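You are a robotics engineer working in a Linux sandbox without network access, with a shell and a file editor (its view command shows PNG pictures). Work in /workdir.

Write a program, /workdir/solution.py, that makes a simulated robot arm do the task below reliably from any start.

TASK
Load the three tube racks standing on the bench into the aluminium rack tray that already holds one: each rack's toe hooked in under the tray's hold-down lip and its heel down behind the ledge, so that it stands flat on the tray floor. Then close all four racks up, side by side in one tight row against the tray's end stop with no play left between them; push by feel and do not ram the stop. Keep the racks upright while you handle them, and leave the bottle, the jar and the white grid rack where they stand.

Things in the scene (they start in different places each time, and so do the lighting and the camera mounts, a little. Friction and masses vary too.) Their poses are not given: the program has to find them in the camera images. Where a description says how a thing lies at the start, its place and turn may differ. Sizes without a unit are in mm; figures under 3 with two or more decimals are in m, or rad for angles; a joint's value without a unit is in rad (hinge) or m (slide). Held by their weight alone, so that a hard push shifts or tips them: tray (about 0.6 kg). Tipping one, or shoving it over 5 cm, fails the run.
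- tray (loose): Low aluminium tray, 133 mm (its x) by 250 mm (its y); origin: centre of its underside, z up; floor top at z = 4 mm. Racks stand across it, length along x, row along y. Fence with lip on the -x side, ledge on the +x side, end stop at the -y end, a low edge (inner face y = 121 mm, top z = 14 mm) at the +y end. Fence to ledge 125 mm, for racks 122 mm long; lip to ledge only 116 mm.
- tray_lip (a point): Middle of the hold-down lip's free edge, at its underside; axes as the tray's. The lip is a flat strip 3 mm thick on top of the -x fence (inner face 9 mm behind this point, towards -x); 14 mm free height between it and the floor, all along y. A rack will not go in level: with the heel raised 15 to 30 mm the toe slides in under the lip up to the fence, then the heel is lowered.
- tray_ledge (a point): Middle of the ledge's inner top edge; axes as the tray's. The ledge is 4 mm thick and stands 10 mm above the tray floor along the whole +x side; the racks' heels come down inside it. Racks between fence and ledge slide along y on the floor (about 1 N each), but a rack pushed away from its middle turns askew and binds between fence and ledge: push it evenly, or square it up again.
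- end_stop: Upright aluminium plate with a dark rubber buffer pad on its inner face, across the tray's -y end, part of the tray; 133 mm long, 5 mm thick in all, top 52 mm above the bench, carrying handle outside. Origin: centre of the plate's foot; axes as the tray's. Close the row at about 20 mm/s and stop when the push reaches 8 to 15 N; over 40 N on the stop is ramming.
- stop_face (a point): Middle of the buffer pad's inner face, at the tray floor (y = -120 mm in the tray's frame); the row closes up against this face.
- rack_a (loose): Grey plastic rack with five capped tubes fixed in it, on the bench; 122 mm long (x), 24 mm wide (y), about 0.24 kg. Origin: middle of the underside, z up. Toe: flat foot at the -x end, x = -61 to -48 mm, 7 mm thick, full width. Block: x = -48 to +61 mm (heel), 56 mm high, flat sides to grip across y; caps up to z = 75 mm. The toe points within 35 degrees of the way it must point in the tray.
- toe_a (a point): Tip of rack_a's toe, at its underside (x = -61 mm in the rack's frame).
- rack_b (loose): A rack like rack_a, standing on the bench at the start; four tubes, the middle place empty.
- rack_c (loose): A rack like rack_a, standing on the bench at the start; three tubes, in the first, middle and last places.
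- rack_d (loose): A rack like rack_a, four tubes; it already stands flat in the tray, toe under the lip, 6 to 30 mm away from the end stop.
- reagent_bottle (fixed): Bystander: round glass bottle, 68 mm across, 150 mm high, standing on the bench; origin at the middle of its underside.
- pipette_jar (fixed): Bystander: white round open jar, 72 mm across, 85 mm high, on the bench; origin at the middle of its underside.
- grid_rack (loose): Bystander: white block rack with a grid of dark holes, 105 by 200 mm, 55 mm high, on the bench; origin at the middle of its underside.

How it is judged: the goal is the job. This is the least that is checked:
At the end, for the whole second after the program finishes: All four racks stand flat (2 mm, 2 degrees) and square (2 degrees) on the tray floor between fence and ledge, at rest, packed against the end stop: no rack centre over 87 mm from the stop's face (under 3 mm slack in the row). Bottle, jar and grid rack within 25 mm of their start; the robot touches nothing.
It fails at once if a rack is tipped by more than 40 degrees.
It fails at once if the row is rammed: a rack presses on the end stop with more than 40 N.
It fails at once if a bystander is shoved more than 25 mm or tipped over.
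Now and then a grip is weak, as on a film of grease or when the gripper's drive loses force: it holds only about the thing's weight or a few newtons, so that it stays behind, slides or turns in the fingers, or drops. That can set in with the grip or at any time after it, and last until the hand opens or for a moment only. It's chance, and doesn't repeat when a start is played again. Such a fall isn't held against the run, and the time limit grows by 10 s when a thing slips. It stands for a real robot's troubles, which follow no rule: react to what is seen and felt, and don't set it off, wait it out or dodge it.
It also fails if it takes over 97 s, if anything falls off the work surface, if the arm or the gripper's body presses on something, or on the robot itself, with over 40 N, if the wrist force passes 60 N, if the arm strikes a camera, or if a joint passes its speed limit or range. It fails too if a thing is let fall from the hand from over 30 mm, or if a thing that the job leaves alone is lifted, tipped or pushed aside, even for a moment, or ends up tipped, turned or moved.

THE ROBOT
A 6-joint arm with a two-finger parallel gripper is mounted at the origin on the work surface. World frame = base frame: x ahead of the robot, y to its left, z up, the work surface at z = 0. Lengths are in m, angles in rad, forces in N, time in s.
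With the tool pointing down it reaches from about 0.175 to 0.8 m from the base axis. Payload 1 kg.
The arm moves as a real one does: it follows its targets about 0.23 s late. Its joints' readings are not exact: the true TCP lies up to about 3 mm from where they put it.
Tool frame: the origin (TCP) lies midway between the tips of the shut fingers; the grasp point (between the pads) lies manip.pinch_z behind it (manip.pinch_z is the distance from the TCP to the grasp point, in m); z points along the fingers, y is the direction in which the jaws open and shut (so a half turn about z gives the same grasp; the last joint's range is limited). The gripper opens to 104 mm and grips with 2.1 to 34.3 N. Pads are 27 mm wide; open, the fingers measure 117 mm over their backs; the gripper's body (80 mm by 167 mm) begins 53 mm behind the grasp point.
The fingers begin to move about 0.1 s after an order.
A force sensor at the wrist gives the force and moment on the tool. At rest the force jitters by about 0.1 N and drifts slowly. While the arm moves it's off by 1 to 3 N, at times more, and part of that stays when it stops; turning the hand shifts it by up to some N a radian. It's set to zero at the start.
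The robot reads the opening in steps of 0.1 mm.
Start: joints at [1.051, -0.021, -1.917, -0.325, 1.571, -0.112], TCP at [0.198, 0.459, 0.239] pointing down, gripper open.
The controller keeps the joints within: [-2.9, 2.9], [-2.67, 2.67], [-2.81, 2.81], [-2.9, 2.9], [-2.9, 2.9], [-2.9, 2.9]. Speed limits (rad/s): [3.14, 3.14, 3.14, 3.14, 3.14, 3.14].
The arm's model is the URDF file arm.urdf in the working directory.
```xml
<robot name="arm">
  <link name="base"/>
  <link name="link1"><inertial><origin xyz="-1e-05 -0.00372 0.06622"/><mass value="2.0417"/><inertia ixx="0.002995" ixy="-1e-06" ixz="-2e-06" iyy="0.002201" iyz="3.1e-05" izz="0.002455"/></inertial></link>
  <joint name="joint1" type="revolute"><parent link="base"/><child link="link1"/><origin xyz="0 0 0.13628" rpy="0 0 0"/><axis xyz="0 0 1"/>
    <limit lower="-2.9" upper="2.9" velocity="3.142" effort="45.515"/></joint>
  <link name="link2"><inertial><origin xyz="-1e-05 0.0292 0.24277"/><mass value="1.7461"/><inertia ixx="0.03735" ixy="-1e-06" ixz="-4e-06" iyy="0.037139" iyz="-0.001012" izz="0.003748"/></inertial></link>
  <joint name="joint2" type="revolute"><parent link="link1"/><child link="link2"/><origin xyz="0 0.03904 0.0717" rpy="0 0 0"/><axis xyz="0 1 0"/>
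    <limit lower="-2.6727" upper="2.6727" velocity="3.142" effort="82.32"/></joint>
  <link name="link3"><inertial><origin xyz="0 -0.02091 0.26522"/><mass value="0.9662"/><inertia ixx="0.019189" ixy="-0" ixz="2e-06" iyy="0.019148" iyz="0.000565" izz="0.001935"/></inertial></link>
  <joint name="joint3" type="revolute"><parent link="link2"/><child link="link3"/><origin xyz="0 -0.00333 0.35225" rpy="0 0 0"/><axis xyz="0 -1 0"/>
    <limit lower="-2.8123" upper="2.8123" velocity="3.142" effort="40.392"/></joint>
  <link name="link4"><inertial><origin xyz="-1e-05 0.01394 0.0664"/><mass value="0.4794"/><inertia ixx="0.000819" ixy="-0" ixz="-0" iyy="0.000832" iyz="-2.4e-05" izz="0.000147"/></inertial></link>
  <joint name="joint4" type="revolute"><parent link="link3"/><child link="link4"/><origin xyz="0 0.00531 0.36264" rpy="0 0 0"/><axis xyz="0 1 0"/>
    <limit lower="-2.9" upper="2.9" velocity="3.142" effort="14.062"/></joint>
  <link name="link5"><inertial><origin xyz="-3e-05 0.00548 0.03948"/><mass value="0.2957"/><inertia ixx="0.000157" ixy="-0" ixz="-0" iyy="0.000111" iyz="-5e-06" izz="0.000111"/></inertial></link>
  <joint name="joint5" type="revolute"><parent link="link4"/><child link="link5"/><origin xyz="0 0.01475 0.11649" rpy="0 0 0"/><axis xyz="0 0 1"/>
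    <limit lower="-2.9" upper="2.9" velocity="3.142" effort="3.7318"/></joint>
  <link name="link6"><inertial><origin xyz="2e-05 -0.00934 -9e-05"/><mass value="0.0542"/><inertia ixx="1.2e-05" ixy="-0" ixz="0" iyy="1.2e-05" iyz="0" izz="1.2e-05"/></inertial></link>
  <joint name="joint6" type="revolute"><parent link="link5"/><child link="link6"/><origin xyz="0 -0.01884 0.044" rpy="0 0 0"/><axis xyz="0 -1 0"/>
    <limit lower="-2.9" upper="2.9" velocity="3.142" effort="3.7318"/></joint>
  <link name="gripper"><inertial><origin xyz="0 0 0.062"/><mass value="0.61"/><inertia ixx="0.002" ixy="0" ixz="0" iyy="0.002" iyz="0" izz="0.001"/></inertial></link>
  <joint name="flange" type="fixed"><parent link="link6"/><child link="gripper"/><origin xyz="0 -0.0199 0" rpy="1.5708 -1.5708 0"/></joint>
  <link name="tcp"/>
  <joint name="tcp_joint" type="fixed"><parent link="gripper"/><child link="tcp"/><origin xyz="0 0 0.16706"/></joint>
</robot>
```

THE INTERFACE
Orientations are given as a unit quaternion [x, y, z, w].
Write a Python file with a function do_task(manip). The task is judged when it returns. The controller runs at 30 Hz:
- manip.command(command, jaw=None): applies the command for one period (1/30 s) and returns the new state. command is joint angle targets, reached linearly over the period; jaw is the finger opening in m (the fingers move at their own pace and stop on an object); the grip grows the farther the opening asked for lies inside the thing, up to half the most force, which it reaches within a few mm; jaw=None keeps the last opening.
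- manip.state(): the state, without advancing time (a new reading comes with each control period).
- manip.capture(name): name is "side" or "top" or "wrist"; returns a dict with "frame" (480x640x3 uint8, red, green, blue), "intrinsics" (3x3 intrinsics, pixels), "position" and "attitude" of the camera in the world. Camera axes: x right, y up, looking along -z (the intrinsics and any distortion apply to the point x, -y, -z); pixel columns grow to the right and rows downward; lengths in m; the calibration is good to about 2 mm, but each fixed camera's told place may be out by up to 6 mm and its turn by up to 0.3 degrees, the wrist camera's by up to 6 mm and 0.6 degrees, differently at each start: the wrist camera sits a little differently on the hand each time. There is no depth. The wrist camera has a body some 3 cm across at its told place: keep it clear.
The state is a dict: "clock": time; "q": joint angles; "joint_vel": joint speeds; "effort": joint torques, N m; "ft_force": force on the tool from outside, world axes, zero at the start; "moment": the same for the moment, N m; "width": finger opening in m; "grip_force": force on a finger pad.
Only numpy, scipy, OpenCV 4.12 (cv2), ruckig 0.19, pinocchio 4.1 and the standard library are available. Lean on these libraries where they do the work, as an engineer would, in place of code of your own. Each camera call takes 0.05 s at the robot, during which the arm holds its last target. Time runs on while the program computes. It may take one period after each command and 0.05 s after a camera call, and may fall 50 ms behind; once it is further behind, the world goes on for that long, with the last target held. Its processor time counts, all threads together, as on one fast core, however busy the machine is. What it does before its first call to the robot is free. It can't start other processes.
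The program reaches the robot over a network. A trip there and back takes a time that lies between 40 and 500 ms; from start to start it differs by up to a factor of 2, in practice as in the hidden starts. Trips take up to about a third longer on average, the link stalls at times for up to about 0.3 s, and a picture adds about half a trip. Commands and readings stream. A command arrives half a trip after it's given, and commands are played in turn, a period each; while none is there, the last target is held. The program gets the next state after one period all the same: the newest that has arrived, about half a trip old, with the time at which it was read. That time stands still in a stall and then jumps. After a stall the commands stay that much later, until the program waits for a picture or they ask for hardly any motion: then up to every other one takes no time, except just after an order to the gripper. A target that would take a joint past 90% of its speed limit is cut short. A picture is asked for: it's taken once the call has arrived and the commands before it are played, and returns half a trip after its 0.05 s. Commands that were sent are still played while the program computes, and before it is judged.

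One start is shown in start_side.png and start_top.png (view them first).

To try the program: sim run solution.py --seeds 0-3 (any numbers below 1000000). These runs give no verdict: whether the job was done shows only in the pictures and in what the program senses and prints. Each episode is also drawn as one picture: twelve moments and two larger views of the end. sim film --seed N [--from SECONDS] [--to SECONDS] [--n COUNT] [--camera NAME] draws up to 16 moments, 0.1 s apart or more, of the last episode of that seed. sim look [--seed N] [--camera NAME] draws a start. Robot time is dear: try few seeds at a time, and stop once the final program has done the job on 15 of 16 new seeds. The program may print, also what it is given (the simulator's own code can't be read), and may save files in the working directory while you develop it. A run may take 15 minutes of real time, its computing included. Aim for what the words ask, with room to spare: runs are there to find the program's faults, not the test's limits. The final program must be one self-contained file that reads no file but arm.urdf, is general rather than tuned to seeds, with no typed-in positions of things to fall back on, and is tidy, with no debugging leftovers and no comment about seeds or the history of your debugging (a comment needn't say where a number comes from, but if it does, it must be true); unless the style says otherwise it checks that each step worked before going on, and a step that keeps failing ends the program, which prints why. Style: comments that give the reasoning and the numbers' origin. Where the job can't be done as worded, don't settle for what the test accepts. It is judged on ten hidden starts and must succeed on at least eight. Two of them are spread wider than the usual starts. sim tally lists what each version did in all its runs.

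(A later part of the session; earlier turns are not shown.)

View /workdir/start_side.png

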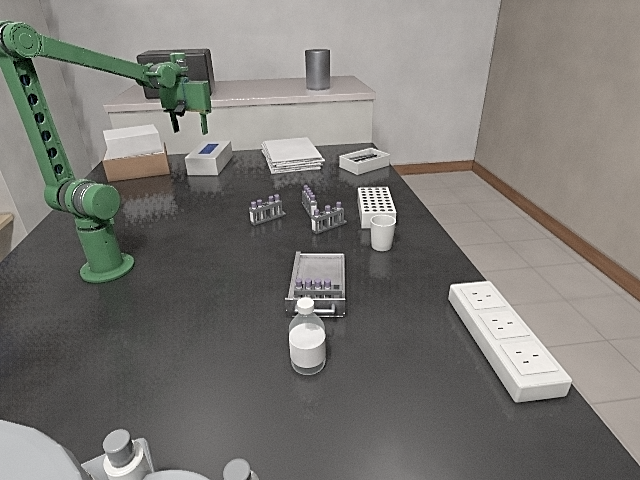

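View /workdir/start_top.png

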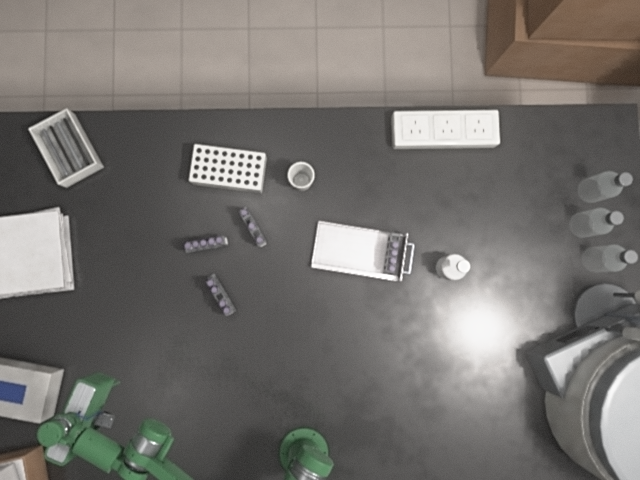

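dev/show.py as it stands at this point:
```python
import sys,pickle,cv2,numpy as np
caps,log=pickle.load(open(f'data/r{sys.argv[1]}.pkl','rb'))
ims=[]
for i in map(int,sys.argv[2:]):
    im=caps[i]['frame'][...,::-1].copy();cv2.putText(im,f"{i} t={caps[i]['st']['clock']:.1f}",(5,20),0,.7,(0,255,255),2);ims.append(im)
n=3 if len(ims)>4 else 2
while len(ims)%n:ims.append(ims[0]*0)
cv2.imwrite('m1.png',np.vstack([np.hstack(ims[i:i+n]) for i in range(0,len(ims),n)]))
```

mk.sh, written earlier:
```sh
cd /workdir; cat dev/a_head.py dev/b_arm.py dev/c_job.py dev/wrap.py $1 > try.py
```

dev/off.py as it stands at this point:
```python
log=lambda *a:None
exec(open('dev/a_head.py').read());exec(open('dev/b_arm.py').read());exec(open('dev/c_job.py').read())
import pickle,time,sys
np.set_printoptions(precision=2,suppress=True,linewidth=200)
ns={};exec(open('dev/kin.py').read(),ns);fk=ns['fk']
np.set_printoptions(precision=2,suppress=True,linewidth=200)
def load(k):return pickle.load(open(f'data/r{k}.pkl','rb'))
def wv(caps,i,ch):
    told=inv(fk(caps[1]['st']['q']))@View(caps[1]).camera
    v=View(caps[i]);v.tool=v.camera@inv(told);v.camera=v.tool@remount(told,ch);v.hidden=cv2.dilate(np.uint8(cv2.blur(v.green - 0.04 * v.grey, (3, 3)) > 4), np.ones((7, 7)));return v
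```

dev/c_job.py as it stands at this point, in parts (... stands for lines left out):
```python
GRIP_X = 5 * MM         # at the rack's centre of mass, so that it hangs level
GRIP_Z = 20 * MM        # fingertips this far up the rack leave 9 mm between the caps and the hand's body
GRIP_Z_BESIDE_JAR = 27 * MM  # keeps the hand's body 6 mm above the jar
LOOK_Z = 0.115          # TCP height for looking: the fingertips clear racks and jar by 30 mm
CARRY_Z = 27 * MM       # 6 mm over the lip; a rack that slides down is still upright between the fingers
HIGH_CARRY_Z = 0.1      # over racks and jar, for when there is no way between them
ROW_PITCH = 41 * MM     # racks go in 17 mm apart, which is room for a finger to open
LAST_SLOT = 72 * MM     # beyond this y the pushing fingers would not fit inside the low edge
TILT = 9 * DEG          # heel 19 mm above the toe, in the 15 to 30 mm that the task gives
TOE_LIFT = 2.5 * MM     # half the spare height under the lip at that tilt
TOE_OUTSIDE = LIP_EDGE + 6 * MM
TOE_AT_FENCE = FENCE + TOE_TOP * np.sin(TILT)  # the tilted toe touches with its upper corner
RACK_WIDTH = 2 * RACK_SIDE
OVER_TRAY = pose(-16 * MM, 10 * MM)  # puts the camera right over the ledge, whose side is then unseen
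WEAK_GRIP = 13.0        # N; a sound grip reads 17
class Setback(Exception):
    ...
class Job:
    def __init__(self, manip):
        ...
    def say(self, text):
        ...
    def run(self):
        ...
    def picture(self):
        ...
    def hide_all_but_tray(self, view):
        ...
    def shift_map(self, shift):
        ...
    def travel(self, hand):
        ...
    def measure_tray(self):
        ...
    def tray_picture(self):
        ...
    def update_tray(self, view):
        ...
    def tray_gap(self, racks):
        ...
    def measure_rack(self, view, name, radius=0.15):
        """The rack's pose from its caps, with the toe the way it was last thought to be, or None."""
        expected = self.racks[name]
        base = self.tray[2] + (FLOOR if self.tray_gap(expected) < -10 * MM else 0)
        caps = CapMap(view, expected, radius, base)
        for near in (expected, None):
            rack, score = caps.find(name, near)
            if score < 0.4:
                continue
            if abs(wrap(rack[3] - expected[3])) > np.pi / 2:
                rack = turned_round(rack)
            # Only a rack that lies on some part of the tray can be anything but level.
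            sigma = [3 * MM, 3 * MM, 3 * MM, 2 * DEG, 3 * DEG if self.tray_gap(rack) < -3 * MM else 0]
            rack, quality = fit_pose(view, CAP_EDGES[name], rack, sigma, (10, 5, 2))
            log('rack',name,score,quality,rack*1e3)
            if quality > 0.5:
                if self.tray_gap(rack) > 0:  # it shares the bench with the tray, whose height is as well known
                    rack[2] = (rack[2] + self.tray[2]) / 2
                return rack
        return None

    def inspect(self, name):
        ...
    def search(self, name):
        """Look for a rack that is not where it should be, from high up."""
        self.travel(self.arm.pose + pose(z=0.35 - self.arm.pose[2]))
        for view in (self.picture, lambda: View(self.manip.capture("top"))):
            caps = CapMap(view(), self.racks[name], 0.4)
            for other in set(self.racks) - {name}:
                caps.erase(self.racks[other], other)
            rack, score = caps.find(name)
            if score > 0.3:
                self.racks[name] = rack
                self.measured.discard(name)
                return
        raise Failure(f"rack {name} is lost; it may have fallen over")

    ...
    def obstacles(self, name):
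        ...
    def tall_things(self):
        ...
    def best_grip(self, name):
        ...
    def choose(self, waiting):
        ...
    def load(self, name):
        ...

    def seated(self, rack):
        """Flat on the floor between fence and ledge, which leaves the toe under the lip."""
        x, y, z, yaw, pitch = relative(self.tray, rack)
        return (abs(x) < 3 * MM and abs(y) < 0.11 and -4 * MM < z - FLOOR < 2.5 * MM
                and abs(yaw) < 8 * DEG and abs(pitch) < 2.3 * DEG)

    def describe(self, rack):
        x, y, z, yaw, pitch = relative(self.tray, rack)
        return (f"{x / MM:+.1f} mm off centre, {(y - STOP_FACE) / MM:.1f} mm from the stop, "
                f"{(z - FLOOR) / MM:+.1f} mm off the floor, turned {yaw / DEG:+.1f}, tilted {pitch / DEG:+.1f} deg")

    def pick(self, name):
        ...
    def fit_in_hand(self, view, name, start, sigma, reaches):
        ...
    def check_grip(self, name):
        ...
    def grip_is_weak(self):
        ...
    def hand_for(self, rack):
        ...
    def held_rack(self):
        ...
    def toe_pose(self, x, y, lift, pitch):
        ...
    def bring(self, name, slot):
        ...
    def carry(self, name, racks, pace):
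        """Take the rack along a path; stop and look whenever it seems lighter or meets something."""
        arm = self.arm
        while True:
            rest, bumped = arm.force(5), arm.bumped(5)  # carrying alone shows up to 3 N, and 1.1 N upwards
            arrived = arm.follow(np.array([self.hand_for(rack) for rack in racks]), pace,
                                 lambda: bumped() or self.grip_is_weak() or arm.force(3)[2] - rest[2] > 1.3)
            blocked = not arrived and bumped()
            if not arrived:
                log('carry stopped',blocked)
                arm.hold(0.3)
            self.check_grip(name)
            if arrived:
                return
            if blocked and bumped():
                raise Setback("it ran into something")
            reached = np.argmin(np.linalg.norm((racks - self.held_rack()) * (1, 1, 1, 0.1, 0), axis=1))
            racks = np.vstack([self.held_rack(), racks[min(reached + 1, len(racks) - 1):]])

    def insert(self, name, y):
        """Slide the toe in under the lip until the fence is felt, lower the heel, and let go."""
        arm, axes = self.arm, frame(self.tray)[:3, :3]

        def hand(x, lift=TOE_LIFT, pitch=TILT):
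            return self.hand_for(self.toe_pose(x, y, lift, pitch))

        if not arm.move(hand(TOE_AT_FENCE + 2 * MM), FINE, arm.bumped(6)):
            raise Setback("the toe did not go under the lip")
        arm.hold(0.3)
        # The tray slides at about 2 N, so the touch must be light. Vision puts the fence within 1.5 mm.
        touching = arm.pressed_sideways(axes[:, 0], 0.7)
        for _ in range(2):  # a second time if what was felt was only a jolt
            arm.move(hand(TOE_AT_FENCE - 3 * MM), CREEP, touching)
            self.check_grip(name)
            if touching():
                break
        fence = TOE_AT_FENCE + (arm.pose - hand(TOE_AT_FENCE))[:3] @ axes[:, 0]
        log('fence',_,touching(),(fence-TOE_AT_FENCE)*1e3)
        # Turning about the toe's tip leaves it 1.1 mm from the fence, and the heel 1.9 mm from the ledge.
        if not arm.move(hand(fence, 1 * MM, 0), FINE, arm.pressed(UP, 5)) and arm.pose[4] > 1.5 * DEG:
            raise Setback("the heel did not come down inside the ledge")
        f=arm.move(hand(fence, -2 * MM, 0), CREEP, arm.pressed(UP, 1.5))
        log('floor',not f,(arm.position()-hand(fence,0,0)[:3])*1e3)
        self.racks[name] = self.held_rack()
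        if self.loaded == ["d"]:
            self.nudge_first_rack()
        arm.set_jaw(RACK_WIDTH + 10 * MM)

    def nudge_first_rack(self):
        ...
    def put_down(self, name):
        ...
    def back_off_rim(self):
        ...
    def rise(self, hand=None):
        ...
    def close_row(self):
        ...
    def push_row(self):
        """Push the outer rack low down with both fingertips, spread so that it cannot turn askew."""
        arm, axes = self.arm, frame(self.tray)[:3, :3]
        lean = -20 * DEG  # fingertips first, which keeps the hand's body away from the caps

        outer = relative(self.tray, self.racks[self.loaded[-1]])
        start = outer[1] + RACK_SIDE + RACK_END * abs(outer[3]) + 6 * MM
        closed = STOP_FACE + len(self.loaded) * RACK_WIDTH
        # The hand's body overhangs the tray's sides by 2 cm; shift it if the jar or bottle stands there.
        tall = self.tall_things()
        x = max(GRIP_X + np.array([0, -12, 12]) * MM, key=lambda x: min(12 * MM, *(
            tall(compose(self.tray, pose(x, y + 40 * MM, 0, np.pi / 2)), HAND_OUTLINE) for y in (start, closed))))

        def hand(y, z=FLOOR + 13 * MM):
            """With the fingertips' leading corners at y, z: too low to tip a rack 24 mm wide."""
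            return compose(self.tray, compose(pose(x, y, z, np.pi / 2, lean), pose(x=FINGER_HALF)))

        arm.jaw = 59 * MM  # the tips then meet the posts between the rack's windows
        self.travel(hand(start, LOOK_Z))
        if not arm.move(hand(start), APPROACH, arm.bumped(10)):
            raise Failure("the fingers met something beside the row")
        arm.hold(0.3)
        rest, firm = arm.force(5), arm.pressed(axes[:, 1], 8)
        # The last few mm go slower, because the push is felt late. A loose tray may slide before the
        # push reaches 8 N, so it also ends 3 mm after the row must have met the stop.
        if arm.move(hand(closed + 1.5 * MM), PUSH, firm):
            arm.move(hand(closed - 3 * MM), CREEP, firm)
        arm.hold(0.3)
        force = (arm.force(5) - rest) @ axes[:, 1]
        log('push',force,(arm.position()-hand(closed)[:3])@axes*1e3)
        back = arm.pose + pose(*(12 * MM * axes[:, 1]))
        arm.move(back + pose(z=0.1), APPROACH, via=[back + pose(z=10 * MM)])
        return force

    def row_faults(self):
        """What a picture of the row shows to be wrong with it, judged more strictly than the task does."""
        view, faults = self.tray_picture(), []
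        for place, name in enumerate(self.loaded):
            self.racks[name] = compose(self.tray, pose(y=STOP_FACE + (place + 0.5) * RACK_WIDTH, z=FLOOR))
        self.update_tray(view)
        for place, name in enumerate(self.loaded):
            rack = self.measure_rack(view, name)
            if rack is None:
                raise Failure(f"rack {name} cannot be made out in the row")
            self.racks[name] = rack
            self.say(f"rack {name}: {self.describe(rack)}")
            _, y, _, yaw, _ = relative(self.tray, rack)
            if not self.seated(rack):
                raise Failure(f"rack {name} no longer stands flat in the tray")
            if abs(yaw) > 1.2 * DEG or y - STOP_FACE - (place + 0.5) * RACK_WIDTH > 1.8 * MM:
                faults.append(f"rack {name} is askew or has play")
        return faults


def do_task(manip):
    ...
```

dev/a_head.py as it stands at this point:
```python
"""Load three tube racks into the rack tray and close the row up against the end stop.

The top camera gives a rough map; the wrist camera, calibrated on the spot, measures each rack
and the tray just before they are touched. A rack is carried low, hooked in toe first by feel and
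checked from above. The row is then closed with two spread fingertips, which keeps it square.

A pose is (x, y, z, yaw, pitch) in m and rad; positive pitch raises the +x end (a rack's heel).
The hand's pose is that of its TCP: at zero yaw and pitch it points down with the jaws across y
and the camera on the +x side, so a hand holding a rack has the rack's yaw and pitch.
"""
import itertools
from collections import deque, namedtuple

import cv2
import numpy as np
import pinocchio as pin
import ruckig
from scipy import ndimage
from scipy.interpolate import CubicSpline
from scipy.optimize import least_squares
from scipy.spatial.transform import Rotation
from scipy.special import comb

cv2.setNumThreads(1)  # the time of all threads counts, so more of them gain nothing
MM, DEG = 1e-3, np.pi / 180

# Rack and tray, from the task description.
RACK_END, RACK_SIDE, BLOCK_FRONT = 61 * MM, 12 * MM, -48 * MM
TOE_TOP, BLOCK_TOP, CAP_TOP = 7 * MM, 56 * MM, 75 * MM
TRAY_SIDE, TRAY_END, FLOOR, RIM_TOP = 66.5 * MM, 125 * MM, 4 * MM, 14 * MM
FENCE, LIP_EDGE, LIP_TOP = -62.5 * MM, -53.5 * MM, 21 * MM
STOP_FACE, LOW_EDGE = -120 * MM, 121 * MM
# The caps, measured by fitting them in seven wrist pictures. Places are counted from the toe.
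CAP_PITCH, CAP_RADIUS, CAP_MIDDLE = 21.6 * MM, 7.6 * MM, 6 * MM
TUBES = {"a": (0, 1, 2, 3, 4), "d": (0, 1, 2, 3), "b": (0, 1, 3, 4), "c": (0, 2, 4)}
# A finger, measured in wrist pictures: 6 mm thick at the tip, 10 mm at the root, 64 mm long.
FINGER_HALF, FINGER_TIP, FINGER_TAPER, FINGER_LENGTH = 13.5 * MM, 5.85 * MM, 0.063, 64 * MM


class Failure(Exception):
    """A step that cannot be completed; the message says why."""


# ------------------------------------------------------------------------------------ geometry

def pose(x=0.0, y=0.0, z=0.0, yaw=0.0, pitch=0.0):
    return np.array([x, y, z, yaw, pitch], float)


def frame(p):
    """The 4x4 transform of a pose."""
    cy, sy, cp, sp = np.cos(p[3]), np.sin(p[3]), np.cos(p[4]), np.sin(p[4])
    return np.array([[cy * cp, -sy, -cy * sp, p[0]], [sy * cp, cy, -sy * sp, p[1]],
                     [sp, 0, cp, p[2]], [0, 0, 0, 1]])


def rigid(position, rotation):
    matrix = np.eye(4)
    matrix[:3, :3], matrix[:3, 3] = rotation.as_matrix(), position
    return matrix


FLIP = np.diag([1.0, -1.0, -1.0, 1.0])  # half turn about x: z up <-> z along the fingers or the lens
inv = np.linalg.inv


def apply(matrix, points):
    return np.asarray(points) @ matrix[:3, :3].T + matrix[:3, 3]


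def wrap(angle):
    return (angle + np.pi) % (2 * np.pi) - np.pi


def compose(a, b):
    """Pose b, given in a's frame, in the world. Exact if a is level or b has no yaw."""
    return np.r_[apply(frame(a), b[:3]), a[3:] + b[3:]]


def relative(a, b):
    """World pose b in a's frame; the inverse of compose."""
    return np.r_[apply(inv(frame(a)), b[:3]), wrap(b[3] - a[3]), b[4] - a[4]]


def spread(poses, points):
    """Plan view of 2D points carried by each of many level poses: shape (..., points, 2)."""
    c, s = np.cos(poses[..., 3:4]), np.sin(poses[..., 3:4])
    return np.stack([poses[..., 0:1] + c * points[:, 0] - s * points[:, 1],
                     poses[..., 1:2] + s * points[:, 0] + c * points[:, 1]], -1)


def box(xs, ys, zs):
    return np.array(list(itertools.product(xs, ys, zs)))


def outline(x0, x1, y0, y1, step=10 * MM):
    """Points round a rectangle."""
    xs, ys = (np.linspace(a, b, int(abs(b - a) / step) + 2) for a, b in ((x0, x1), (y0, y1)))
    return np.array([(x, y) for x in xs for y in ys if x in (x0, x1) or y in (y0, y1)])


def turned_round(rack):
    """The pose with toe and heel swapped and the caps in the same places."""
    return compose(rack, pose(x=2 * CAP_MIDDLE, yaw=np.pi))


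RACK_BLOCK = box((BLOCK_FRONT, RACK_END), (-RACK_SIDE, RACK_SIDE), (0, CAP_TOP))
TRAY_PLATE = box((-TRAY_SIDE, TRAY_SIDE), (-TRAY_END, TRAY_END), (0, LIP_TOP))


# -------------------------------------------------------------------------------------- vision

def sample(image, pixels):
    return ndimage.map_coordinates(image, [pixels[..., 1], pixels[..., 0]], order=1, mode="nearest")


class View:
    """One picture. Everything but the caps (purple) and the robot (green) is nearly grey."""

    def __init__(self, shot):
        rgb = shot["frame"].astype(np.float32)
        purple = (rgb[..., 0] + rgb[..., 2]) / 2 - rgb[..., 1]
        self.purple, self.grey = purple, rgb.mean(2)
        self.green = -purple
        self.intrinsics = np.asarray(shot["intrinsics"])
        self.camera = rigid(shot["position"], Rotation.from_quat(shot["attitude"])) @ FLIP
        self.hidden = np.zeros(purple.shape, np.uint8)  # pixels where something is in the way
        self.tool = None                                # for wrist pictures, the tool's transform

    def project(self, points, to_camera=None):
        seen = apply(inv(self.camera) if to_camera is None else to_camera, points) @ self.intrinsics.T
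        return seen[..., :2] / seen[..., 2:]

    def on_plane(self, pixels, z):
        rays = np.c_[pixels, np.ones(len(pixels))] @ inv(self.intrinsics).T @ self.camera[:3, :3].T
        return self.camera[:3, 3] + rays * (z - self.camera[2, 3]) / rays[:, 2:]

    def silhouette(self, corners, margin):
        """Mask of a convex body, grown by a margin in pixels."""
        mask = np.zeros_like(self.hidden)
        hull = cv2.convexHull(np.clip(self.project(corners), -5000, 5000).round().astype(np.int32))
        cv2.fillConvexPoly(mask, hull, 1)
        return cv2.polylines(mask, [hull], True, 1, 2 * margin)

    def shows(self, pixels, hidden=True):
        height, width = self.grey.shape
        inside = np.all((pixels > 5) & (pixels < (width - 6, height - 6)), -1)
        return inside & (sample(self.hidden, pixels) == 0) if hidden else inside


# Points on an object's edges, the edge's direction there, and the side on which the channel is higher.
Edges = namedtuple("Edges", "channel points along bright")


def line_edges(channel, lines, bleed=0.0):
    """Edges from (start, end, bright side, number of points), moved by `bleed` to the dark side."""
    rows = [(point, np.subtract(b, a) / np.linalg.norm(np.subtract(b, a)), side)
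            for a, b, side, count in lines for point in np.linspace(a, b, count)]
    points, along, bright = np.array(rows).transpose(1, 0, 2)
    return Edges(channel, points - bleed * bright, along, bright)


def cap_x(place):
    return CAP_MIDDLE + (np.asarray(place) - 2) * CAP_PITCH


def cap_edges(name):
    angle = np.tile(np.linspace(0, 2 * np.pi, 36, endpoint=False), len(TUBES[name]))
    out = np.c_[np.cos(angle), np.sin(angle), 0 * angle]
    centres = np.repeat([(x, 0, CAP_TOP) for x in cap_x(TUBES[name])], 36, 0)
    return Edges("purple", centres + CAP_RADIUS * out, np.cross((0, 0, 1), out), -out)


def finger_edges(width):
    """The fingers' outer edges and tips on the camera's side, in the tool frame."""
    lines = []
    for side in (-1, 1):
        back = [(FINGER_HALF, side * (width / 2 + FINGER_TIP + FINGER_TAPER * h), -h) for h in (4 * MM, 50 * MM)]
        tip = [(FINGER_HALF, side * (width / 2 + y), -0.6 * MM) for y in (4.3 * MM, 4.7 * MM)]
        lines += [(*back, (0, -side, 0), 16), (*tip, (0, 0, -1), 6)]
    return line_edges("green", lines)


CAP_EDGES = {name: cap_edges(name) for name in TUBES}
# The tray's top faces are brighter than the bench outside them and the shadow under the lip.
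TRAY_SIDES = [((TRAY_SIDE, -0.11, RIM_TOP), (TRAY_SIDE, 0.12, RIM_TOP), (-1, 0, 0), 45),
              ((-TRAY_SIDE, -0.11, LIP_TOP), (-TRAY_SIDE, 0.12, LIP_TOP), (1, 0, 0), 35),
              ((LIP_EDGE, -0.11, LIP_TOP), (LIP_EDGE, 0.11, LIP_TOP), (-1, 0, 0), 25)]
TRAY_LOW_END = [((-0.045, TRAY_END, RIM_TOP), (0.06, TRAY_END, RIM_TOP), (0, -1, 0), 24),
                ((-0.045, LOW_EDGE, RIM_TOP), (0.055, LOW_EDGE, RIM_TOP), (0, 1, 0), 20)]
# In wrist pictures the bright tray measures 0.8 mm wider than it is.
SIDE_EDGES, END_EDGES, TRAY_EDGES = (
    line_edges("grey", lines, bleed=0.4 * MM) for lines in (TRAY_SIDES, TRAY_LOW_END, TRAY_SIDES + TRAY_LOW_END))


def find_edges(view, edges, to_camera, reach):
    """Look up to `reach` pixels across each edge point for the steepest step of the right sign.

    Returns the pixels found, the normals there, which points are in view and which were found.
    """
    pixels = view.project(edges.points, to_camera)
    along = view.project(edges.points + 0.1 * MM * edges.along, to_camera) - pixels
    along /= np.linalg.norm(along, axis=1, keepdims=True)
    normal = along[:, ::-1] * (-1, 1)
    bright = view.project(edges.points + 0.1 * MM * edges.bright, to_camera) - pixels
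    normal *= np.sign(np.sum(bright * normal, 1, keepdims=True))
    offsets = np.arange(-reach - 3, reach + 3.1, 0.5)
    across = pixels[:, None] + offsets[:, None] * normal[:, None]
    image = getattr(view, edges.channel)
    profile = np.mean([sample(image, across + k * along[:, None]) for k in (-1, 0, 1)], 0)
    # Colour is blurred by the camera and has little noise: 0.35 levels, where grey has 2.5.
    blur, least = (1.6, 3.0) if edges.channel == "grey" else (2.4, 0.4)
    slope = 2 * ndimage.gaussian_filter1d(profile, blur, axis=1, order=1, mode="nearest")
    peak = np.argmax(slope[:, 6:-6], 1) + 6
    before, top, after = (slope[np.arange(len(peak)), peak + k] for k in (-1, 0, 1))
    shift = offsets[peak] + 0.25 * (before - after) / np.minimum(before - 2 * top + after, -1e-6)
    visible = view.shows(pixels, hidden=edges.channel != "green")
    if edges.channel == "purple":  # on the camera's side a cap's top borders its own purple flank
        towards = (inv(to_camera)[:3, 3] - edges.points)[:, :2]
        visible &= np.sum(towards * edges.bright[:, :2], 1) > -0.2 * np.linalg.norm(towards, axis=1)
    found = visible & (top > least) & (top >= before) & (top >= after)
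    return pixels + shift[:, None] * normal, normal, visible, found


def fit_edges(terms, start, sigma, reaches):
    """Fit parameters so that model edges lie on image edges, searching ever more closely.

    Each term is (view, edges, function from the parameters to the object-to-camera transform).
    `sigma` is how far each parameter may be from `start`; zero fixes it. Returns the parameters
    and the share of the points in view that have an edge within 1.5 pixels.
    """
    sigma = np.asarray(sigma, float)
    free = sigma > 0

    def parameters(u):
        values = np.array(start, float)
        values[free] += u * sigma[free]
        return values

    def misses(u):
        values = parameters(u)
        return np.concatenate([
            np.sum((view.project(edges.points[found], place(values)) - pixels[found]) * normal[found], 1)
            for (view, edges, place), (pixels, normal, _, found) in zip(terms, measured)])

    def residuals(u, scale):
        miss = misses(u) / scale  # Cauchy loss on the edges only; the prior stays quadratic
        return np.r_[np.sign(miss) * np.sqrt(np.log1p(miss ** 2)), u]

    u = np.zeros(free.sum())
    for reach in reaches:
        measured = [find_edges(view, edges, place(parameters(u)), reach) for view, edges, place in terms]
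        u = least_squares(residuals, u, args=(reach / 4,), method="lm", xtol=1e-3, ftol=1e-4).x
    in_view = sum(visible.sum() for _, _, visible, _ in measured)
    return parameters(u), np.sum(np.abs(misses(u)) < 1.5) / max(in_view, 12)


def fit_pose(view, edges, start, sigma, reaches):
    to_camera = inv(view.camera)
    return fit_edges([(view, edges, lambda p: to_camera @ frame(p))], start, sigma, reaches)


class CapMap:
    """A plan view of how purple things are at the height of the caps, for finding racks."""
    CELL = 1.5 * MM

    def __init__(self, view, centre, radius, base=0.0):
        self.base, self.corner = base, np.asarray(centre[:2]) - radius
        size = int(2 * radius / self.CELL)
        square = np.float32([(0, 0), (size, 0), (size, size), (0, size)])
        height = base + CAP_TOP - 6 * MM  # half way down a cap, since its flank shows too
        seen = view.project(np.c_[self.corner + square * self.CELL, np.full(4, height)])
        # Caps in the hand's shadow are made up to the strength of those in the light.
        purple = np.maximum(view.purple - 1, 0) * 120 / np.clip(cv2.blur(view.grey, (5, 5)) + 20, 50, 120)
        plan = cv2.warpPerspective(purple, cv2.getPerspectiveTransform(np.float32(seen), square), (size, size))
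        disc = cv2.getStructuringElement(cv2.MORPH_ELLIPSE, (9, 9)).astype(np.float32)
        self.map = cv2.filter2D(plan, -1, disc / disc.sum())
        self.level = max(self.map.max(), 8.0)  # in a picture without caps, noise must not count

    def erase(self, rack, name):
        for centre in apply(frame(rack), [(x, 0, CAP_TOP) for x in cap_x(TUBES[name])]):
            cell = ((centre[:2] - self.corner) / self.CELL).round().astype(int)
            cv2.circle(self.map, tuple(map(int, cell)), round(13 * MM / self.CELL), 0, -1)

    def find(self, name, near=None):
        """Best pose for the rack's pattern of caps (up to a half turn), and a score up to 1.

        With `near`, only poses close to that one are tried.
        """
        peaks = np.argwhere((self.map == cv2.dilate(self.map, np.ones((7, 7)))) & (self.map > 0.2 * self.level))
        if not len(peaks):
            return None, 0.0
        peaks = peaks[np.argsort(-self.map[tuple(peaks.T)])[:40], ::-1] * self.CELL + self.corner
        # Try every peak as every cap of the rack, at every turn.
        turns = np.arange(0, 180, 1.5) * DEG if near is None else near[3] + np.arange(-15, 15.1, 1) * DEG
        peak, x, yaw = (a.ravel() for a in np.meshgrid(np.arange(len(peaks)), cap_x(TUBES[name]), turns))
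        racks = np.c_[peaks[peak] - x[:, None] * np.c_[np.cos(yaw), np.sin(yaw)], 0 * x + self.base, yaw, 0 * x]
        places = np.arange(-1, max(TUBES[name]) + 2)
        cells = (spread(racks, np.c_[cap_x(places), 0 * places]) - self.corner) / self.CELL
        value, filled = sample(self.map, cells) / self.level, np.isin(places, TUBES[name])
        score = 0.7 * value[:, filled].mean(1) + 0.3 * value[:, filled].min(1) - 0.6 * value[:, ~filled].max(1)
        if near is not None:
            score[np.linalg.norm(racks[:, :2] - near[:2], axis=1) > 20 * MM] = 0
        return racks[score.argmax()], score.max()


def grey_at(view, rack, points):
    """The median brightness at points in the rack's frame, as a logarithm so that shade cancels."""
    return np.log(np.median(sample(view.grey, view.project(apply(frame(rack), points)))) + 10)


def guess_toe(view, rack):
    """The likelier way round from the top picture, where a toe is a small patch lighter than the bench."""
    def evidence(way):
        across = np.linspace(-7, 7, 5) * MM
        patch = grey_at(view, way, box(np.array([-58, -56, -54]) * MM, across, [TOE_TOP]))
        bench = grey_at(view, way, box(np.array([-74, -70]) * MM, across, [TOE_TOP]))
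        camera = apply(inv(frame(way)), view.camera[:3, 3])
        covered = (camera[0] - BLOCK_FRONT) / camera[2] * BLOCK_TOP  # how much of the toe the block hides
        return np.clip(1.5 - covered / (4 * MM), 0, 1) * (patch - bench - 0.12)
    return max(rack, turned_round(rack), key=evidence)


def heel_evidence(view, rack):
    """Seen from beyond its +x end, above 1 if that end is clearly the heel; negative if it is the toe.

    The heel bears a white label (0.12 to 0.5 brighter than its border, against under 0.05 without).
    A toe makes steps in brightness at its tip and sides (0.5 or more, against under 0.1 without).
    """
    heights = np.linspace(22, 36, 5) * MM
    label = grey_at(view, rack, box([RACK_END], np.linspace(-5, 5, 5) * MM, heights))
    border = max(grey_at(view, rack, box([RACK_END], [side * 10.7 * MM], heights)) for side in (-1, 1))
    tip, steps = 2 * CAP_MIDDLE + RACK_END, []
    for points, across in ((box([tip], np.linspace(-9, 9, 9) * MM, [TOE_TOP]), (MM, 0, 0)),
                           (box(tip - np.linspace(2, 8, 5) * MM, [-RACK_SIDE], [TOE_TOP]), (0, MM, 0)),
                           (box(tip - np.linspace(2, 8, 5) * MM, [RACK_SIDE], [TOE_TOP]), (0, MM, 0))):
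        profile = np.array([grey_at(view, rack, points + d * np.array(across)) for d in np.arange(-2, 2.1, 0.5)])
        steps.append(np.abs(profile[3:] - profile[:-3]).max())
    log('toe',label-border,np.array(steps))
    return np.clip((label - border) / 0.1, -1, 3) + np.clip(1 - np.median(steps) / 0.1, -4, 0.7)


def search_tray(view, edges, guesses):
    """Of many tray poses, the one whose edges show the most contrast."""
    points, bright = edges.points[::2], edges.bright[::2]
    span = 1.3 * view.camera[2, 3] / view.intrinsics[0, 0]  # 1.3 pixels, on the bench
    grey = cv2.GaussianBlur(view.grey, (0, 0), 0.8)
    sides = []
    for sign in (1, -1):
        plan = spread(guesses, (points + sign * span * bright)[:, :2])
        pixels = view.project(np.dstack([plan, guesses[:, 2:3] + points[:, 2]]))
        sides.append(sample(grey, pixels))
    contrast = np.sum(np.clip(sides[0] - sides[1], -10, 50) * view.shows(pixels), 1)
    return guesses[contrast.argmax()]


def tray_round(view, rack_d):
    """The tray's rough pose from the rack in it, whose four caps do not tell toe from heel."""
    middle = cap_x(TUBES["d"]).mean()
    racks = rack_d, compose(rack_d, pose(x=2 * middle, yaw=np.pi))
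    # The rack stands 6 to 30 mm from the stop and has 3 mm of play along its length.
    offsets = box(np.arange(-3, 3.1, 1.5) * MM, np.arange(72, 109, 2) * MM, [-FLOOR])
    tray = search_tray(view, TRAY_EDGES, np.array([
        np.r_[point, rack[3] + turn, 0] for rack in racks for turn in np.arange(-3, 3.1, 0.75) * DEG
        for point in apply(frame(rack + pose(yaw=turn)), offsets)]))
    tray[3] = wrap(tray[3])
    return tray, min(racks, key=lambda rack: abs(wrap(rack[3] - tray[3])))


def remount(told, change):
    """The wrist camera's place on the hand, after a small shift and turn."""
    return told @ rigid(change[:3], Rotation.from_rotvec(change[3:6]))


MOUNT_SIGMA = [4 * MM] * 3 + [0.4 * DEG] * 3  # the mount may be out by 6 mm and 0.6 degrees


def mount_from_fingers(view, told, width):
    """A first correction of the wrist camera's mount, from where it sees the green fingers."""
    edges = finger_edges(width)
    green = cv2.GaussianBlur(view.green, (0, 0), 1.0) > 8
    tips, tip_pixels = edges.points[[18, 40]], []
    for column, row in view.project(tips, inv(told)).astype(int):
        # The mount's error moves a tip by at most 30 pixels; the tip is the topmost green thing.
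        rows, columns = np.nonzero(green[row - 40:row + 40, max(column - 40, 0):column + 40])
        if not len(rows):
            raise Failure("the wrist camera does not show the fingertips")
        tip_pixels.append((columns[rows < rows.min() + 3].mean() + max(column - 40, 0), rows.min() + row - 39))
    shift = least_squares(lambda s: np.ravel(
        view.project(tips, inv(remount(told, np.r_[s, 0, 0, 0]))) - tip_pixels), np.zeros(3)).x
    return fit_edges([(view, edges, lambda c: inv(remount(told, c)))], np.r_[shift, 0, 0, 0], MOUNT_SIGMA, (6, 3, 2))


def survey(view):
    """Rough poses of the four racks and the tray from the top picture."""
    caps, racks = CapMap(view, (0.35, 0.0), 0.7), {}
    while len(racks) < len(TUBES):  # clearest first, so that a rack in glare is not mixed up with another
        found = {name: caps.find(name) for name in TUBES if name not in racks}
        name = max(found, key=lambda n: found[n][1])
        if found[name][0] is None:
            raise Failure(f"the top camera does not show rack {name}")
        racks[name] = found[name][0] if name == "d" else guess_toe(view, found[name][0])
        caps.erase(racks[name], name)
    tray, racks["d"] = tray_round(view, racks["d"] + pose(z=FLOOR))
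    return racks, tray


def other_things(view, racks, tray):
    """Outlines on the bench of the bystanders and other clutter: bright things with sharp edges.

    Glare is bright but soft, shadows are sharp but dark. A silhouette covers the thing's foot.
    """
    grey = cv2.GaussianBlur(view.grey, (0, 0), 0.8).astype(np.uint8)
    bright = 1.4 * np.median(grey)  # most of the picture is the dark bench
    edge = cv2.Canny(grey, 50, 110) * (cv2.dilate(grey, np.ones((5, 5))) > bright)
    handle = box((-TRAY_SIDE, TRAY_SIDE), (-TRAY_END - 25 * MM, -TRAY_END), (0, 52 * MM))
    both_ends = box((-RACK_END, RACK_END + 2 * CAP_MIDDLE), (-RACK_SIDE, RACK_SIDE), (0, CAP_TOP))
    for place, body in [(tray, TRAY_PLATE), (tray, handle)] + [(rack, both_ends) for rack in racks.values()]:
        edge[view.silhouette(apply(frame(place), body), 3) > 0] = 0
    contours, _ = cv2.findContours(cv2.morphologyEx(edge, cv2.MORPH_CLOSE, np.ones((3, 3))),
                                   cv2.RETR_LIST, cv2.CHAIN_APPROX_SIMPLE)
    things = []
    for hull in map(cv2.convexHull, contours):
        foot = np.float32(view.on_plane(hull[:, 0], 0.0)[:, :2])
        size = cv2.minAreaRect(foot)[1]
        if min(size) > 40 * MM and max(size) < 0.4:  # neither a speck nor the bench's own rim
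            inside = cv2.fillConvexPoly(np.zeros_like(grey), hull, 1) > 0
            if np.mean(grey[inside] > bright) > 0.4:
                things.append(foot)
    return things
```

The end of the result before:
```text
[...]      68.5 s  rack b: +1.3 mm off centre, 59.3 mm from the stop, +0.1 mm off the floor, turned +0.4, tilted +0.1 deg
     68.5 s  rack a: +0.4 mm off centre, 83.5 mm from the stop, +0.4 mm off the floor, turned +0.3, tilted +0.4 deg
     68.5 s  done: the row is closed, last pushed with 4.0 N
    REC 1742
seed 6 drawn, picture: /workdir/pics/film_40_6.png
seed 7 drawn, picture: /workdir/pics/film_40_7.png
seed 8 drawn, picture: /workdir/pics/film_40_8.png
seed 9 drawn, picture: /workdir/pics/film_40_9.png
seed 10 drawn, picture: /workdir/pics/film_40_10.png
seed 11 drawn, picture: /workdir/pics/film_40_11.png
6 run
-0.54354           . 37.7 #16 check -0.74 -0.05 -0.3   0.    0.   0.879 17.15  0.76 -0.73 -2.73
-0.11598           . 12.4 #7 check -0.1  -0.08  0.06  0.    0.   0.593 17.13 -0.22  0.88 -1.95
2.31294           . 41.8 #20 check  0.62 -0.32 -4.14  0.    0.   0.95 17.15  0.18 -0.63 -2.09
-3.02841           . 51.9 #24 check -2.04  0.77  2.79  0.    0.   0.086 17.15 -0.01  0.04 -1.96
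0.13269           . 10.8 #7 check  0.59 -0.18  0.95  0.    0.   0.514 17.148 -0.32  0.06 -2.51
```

```bash
cd /workdir; python3 dev/show.py 1737 19 20 22 23 24 25; python3 - <<'E'
import re,numpy as np
L=open('dev/o.txt').read().splitlines();rows=[];z=None
for i,l in enumerate(L):
    m=re.search(r'#\d+ rack (\w) \S+ \S+ \[(.*)\]',l)
    if m:
        v=np.array(m[2].split(),float)
        if v[4]==0:z=v
    if 'inhand' in l:ih=float(l.split('[')[1].split()[0])
    if ' fence ' in l:fe=float(l.split()[-1])
    if ' floor ' in l and '#' in l and 'off' not in l:
        fl=float(l.split('[')[1].strip(']').split()[2]);k=next(x for x in L[i:] if re.search(r'#\d+ rack',x));zt=float(k.split('[')[1].split()[2])-4
        rows.append((z[0],z[1],z[2],zt,ih,fe,fl))
np.set_printoptions(precision=2,suppress=True);R=np.array(rows);print(R);print(np.corrcoef(R.T)[-1])
E
```

View /workdir/m1.png

```text
[[605.76  98.02   1.41   1.15   1.1   -0.94   0.93]
 [558.42 314.34   1.64   0.86   0.96   0.06   1.83]
 [433.77 386.88   1.56   0.96   1.6   -0.44   1.11]
 [556.66 183.65   0.42   0.41   0.62  -0.77   0.05]
 [429.18 260.84  -0.13   0.81   0.04  -1.44   0.  ]
 [545.41 465.34   0.51   0.56   0.12  -1.44  -0.14]
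 [534.67 216.99   0.89  -0.36   0.57  -1.11   0.62]
 [387.11 263.63  -0.3    0.49  -1.46  -1.44  -0.06]
 [432.25 338.2    1.59  -0.07   1.27   0.06   1.23]
 [537.17  55.85   0.03  -0.15   0.2   -1.44   0.52]
 [584.58 246.3    0.82  -0.51   0.84  -0.61   1.16]
 [433.13 205.37   0.1   -0.15  -0.32  -1.27   0.55]
 [533.5   84.68   0.97   0.22   0.94  -0.44   0.31]
 [601.52 218.8    1.11   1.06   0.96  -0.61   0.49]
 [615.98 -15.78   1.01   0.52   0.06  -1.27   0.19]
 [591.9   58.71  -0.16   0.02  -0.1   -1.44  -0.14]
 [502.29  97.39   0.09  -0.39  -0.04  -0.94   0.31]
 [539.27 439.77   1.02  -0.52   0.41  -0.94   0.18]]
[0.02 0.19 0.73 0.1  0.66 0.78 1.  ]
```

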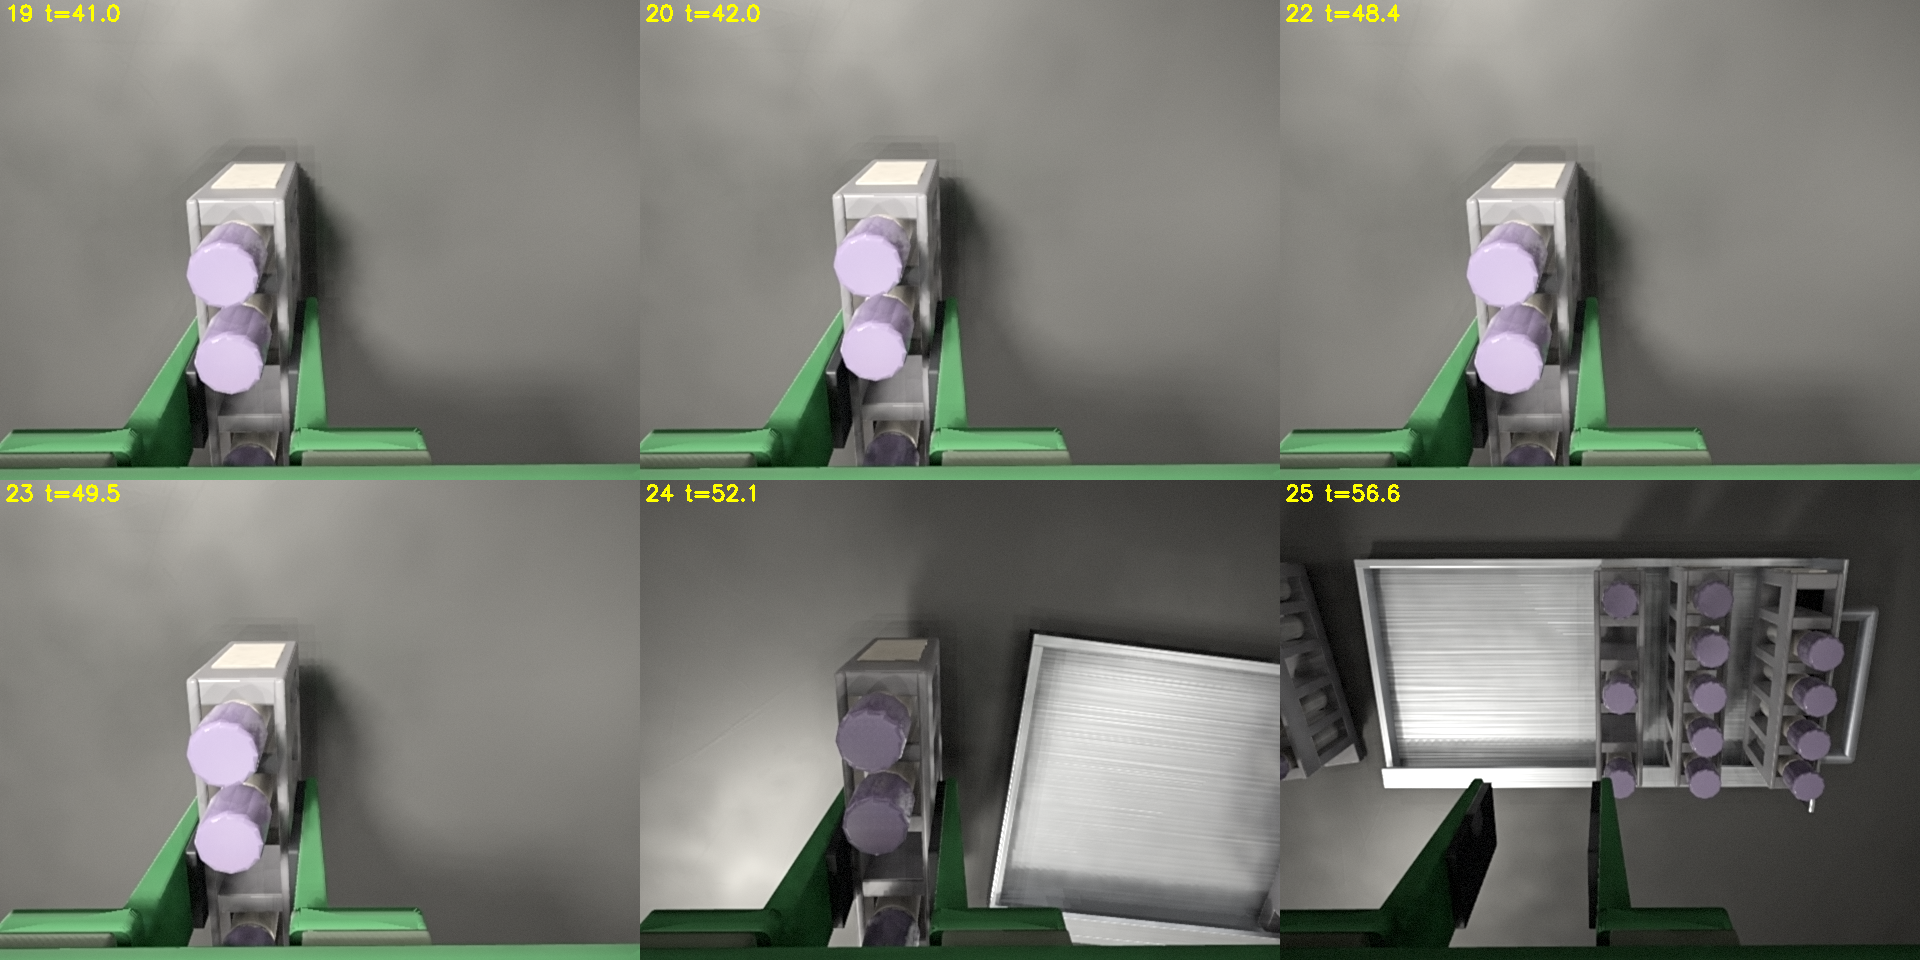

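```bash
cd /workdir; python3 - <<'E'
exec(open('dev/sub.py').read())
sub('dev/c_job.py',[
(("            # Only a rack that lies on some","        return None"),'''            edges, sigma = CAP_EDGES[name], np.array([3 * MM, 3 * MM, 3 * MM, 2 * DEG, 3 * DEG])
            if self.tray_gap(rack) < -3 * MM:
                # One picture gives the tilt to about 1 degree; a rack that is not flat has 4.7 or more.
                rack, quality = fit_pose(view, edges, rack, sigma, (10, 5, 2))
                log('free',rack*1e3)
                if abs(rack[4]) < 2.5 * DEG:
                    rack, quality = fit_pose(view, edges, rack * (1, 1, 1, 1, 0), sigma * (1, 1, 1, 1, 0), (5, 2))
            else:  # level on the bench, whose height the tray gives better than the caps do
                rack[2] = self.tray[2]
                rack, quality = fit_pose(view, edges, rack, sigma * (1, 1, 0, 1, 0), (10, 5, 2))
            log('rack',name,score,quality,rack*1e3)
            if quality > 0.5:
                return rack
'''),
(("        return (abs(x) < 3 * MM","    def describe"),'''        return abs(x) < 4 * MM and abs(y) < 0.11 and abs(z - FLOOR) < 4 * MM and abs(yaw) < 8 * DEG and pitch == 0

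'''),
('''        """Flat on the floor between fence and ledge, which leaves the toe under the lip."""''','''        """Level on the floor between fence and ledge; the toe can then only be under the lip."""'''),
('''                self.racks[name] = rack
                self.measured.discard(name)
''','''                self.racks[name] = facing(rack, self.racks[name])
'''),
('''            if abs(wrap(rack[3] - expected[3])) > np.pi / 2:
                rack = turned_round(rack)
''','''            rack = facing(rack, expected)
'''),
("        # Turning about the toe's tip leaves it 1.1 mm from the fence, and the heel 1.9 mm from the ledge.\n","        # Levelling draws the toe 1.1 mm off the fence; taking up half of that gives the heel more room.\n        home = fence - 0.6 * MM\n"),
("hand(fence, 1 * MM, 0)","hand(home, 1.5 * MM, 0)"),("hand(fence, -2 * MM, 0)","hand(home, -2 * MM, 0)"),("hand(fence,0,0)","hand(home,0,0)"),
(("        # The last few mm go slower","        arm.hold(0.3)\n        force"),'''        if arm.move(hand(closed + 2 * MM), PUSH, firm):
            # The last mm go slower, because the push is felt late. The row is home when the push
            # reaches 8 N, or when it has risen and stays there: the loose tray slides at 2 to 5 N,
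            # and pushing on would only shove it across the bench.
            harder, felt = arm.pressed_sideways(axes[:, 1], 0.5), deque([False], maxlen=9)

            def home():
                felt.append(harder())
                return firm() or all(felt)
            arm.move(hand(closed - 6 * MM), CREEP, home)
'''),
])
sub('dev/a_head.py',[("RACK_BLOCK = box(",'''def facing(rack, like):
    """Of the two ways round, the one nearer to another pose."""
    return turned_round(rack) if abs(wrap(rack[3] - like[3])) > np.pi / 2 else rack


RACK_BLOCK = box(''')])
E
cat > dev/i2.py <<'E'

U=set()
def once(k):
    if k in U:return False
    U.add(k);return True
_p=plan_carry
def plan_carry(*a):return None if once('high') else _p(*a)
_l=Job.load
def load(s,n):
    if len(s.loaded)==2:s.racks[n]=s.racks[n]+pose(-.12,-.14)
    return _l(s,n)
Job.load=load
_i=Job.insert
def insert(s,n,y):
    if len(s.loaded)==3 and once('ledge'):s.grip=s.grip+pose(-.009)
    return _i(s,n,y)
Job.insert=insert
_f=Job.row_faults
def rf(s):
    f=_f(s);return ['forced'] if once('push') else f
Job.row_faults=rf
E
sh dev/mk.sh dev/i2.py; sim run try.py --seeds 20 | grep -v -e inhand -e ' grip 0' -e check
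```

```text
seed 20: ran (89.34 s, 0.66 s of it while the program computed)
  peaks (forces smoothed over 0.04 s; joint_speed as a share of its limit): {'wrist_N': 7.26, 'joint_speed': 0.64}
  printed:
          . 3.9 #3 mount [-0.78  0.2   2.15  1.55  2.76  1.99] [-0.31  0.9   1.45  6.63 -1.12  0.58] 1.0
          . 3.9 #3 free [ 510.18 -296.69    6.43   24.21   18.43]
          . 3.9 #3 rack d 0.755 1.0 [ 508.46 -297.35    5.16   14.58    0.  ]
          . 3.9 #3 d -0.3 mm off centre, 19.0 mm from the stop, +0.3 mm off the floor, turned +0.3, tilted +0.0 deg
      3.9 s  tray at [ 0.51 -0.2   0.  ], turned 0.5 deg
          . 5.5 #4 rack c 0.683 1.0 [ 526.7   131.73    0.82 1014.36   -0.  ]
          . 5.5 #4 toe 0.525 [0.05 0.07 0.07]
      8.8 s  no low way for rack c; taking it over the top
          . 16.4 #8 fence 0 True -1.441
          . 17.9 #8 floor True [ 0.11 -0.38  1.28]
          . 19.2 #8 nudge 0.058 0.057 [0.97 1.72 0.96]
          . 20.5 #9 free [ 508.2  -257.25    5.19    7.49    8.37]
          . 20.5 #9 rack c 0.701 1.0 [ 507.47 -257.2     4.74    8.78    0.  ]
          . 20.5 #9 tray [-0.08  0.   -0.15 -0.61  0.  ] 0.984
     20.5 s  rack c stands in the tray: -0.8 mm off centre, 59.2 mm from the stop, +0.1 mm off the floor, turned +0.0, tilted +0.0 deg
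          . 25.6 #12 rack b 0.951 0.976 [ 405.56  324.32    0.67 5459.76    0.  ]
          . 25.6 #12 toe 0.235 [0.03 0.03 0.01]
          . 37.5 #17 fence 0 True -2.108
          . 39.1 #17 floor True [-0.06 -0.79  0.25]
          . 40.6 #18 free [ 505.99 -217.3     5.09    7.43    3.24]
          . 40.6 #18 rack b 0.795 1.0 [ 505.71 -217.28    4.92    7.94    0.  ]
          . 40.6 #18 tray [-2.97 -0.01  0.05  1.    0.  ] 1.0
     40.6 s  rack b stands in the tray: +0.8 mm off centre, 99.1 mm from the stop, +0.2 mm off the floor, turned -0.1, tilted +0.0 deg
          . 43.3 #19 rack a 0.883 1.0 [ 492.64  400.8     0.72 3813.49    0.  ]
          . 43.3 #19 toe 0.382 [0.03 0.01 0.02]
          . 56.5 #25 fence 1 False -3.0
          . 57.5 #25 floor True [ 2.65 -1.13  7.66]
          . 58.9 #26 free [ 513.78 -177.58    9.45   12.05   79.2 ]
          . 58.9 #26 rack a 0.725 0.991 [ 513.78 -177.58    9.45   12.05   79.2 ]
          . 58.9 #26 tray [-0.04 -0.22 -0.04 -0.17  0.  ] 1.0
          . 65.0 #29 fence 0 True -2.605
          . 66.9 #29 floor True [ 0.15 -0.82 -0.08]
          . 68.3 #30 free [ 502.1  -178.59    4.56    9.94   -5.11]
          . 68.3 #30 rack a 0.772 1.0 [ 502.56 -178.62    4.85    9.22   -0.  ]
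          . 68.3 #30 tray [-2.49 -0.19  0.04 10.8   0.  ] 1.0
     68.3 s  rack a stands in the tray: +0.7 mm off centre, 138.2 mm from the stop, +0.1 mm off the floor, turned -0.6, tilted -0.0 deg
          . 76.2 #30 push 3.445 [ 0.2  -3.82 -0.02]
          . 79.2 #31 tray [ 0.14 -3.13 -0.05  0.33  0.  ] 1.0
          . 79.2 #31 free [ 506.05 -307.85    6.38   28.86   16.6 ]
          . 79.2 #31 rack d 0.763 1.0 [ 504.54 -308.45    5.29   19.89    0.  ]
     79.2 s  rack d: -0.1 mm off centre, 11.5 mm from the stop, +0.6 mm off the floor, turned -0.0, tilted +0.0 deg
          . 79.2 #31 free [ 505.44 -284.15    5.88   31.87   26.95]
          . 79.2 #31 rack c 0.748 1.0 [ 503.18 -284.84    4.29   20.47    0.  ]
     79.2 s  rack c: -1.0 mm off centre, 35.2 mm from the stop, -0.4 mm off the floor, turned -0.0, tilted +0.0 deg
          . 79.2 #31 free [ 504.76 -260.42    5.4    27.04    5.46]
          . 79.2 #31 rack b 0.716 1.0 [ 504.3  -260.51    5.12   25.41    0.  ]
     79.2 s  rack b: +0.6 mm off centre, 59.5 mm from the stop, +0.4 mm off the floor, turned +0.3, tilted +0.0 deg
          . 79.2 #31 free [ 503.95 -236.46    5.14   25.17    9.81]
          . 79.2 #31 rack a 0.73 1.0 [ 503.12 -236.52    4.75   23.01    0.  ]
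     79.2 s  rack a: -0.1 mm off centre, 83.5 mm from the stop, +0.1 mm off the floor, turned +0.1, tilted +0.0 deg
     79.2 s  forced
          . 84.6 #31 push 2.929 [ 0.29 -4.45 -0.08]
          . 87.6 #32 tray [-0.52 -3.75 -0.03  0.44  0.  ] 1.0
          . 87.6 #32 free [ 505.53 -311.66    6.34   29.1    15.13]
          . 87.6 #32 rack d 0.765 0.988 [ 504.15 -312.2     5.36   20.85    0.  ]
     87.6 s  rack d: -0.1 mm off centre, 11.5 mm from the stop, +0.7 mm off the floor, turned -0.0, tilted +0.0 deg
          . 87.6 #32 free [ 505.66 -287.71    6.31   34.78   34.59]
          . 87.6 #32 rack c 0.764 1.0 [ 502.77 -288.66    4.19   20.05    0.  ]
     87.6 s  rack c: -1.0 mm off centre, 35.1 mm from the stop, -0.5 mm off the floor, turned -0.1, tilted +0.0 deg
          . 87.6 #32 free [ 504.37 -264.13    5.57   26.75    5.63]
          . 87.6 #32 rack b 0.722 1.0 [ 503.9  -264.23    5.28   25.06    0.  ]
     87.6 s  rack b: +0.6 mm off centre, 59.5 mm from the stop, +0.6 mm off the floor, turned +0.2, tilted +0.0 deg
          . 87.6 #32 free [ 503.12 -240.21    5.33   26.03   11.62]
          . 87.6 #32 rack a 0.728 1.0 [ 502.14 -240.3     4.83   23.42    0.  ]
     87.6 s  rack a: -0.6 mm off centre, 83.5 mm from the stop, +0.2 mm off the floor, turned +0.1, tilted +0.0 deg
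     87.6 s  done: the row is closed, last pushed with 2.9 N
    REC 2153
seed 20 drawn, picture: /workdir/pics/film_41_20.png
1 run
```

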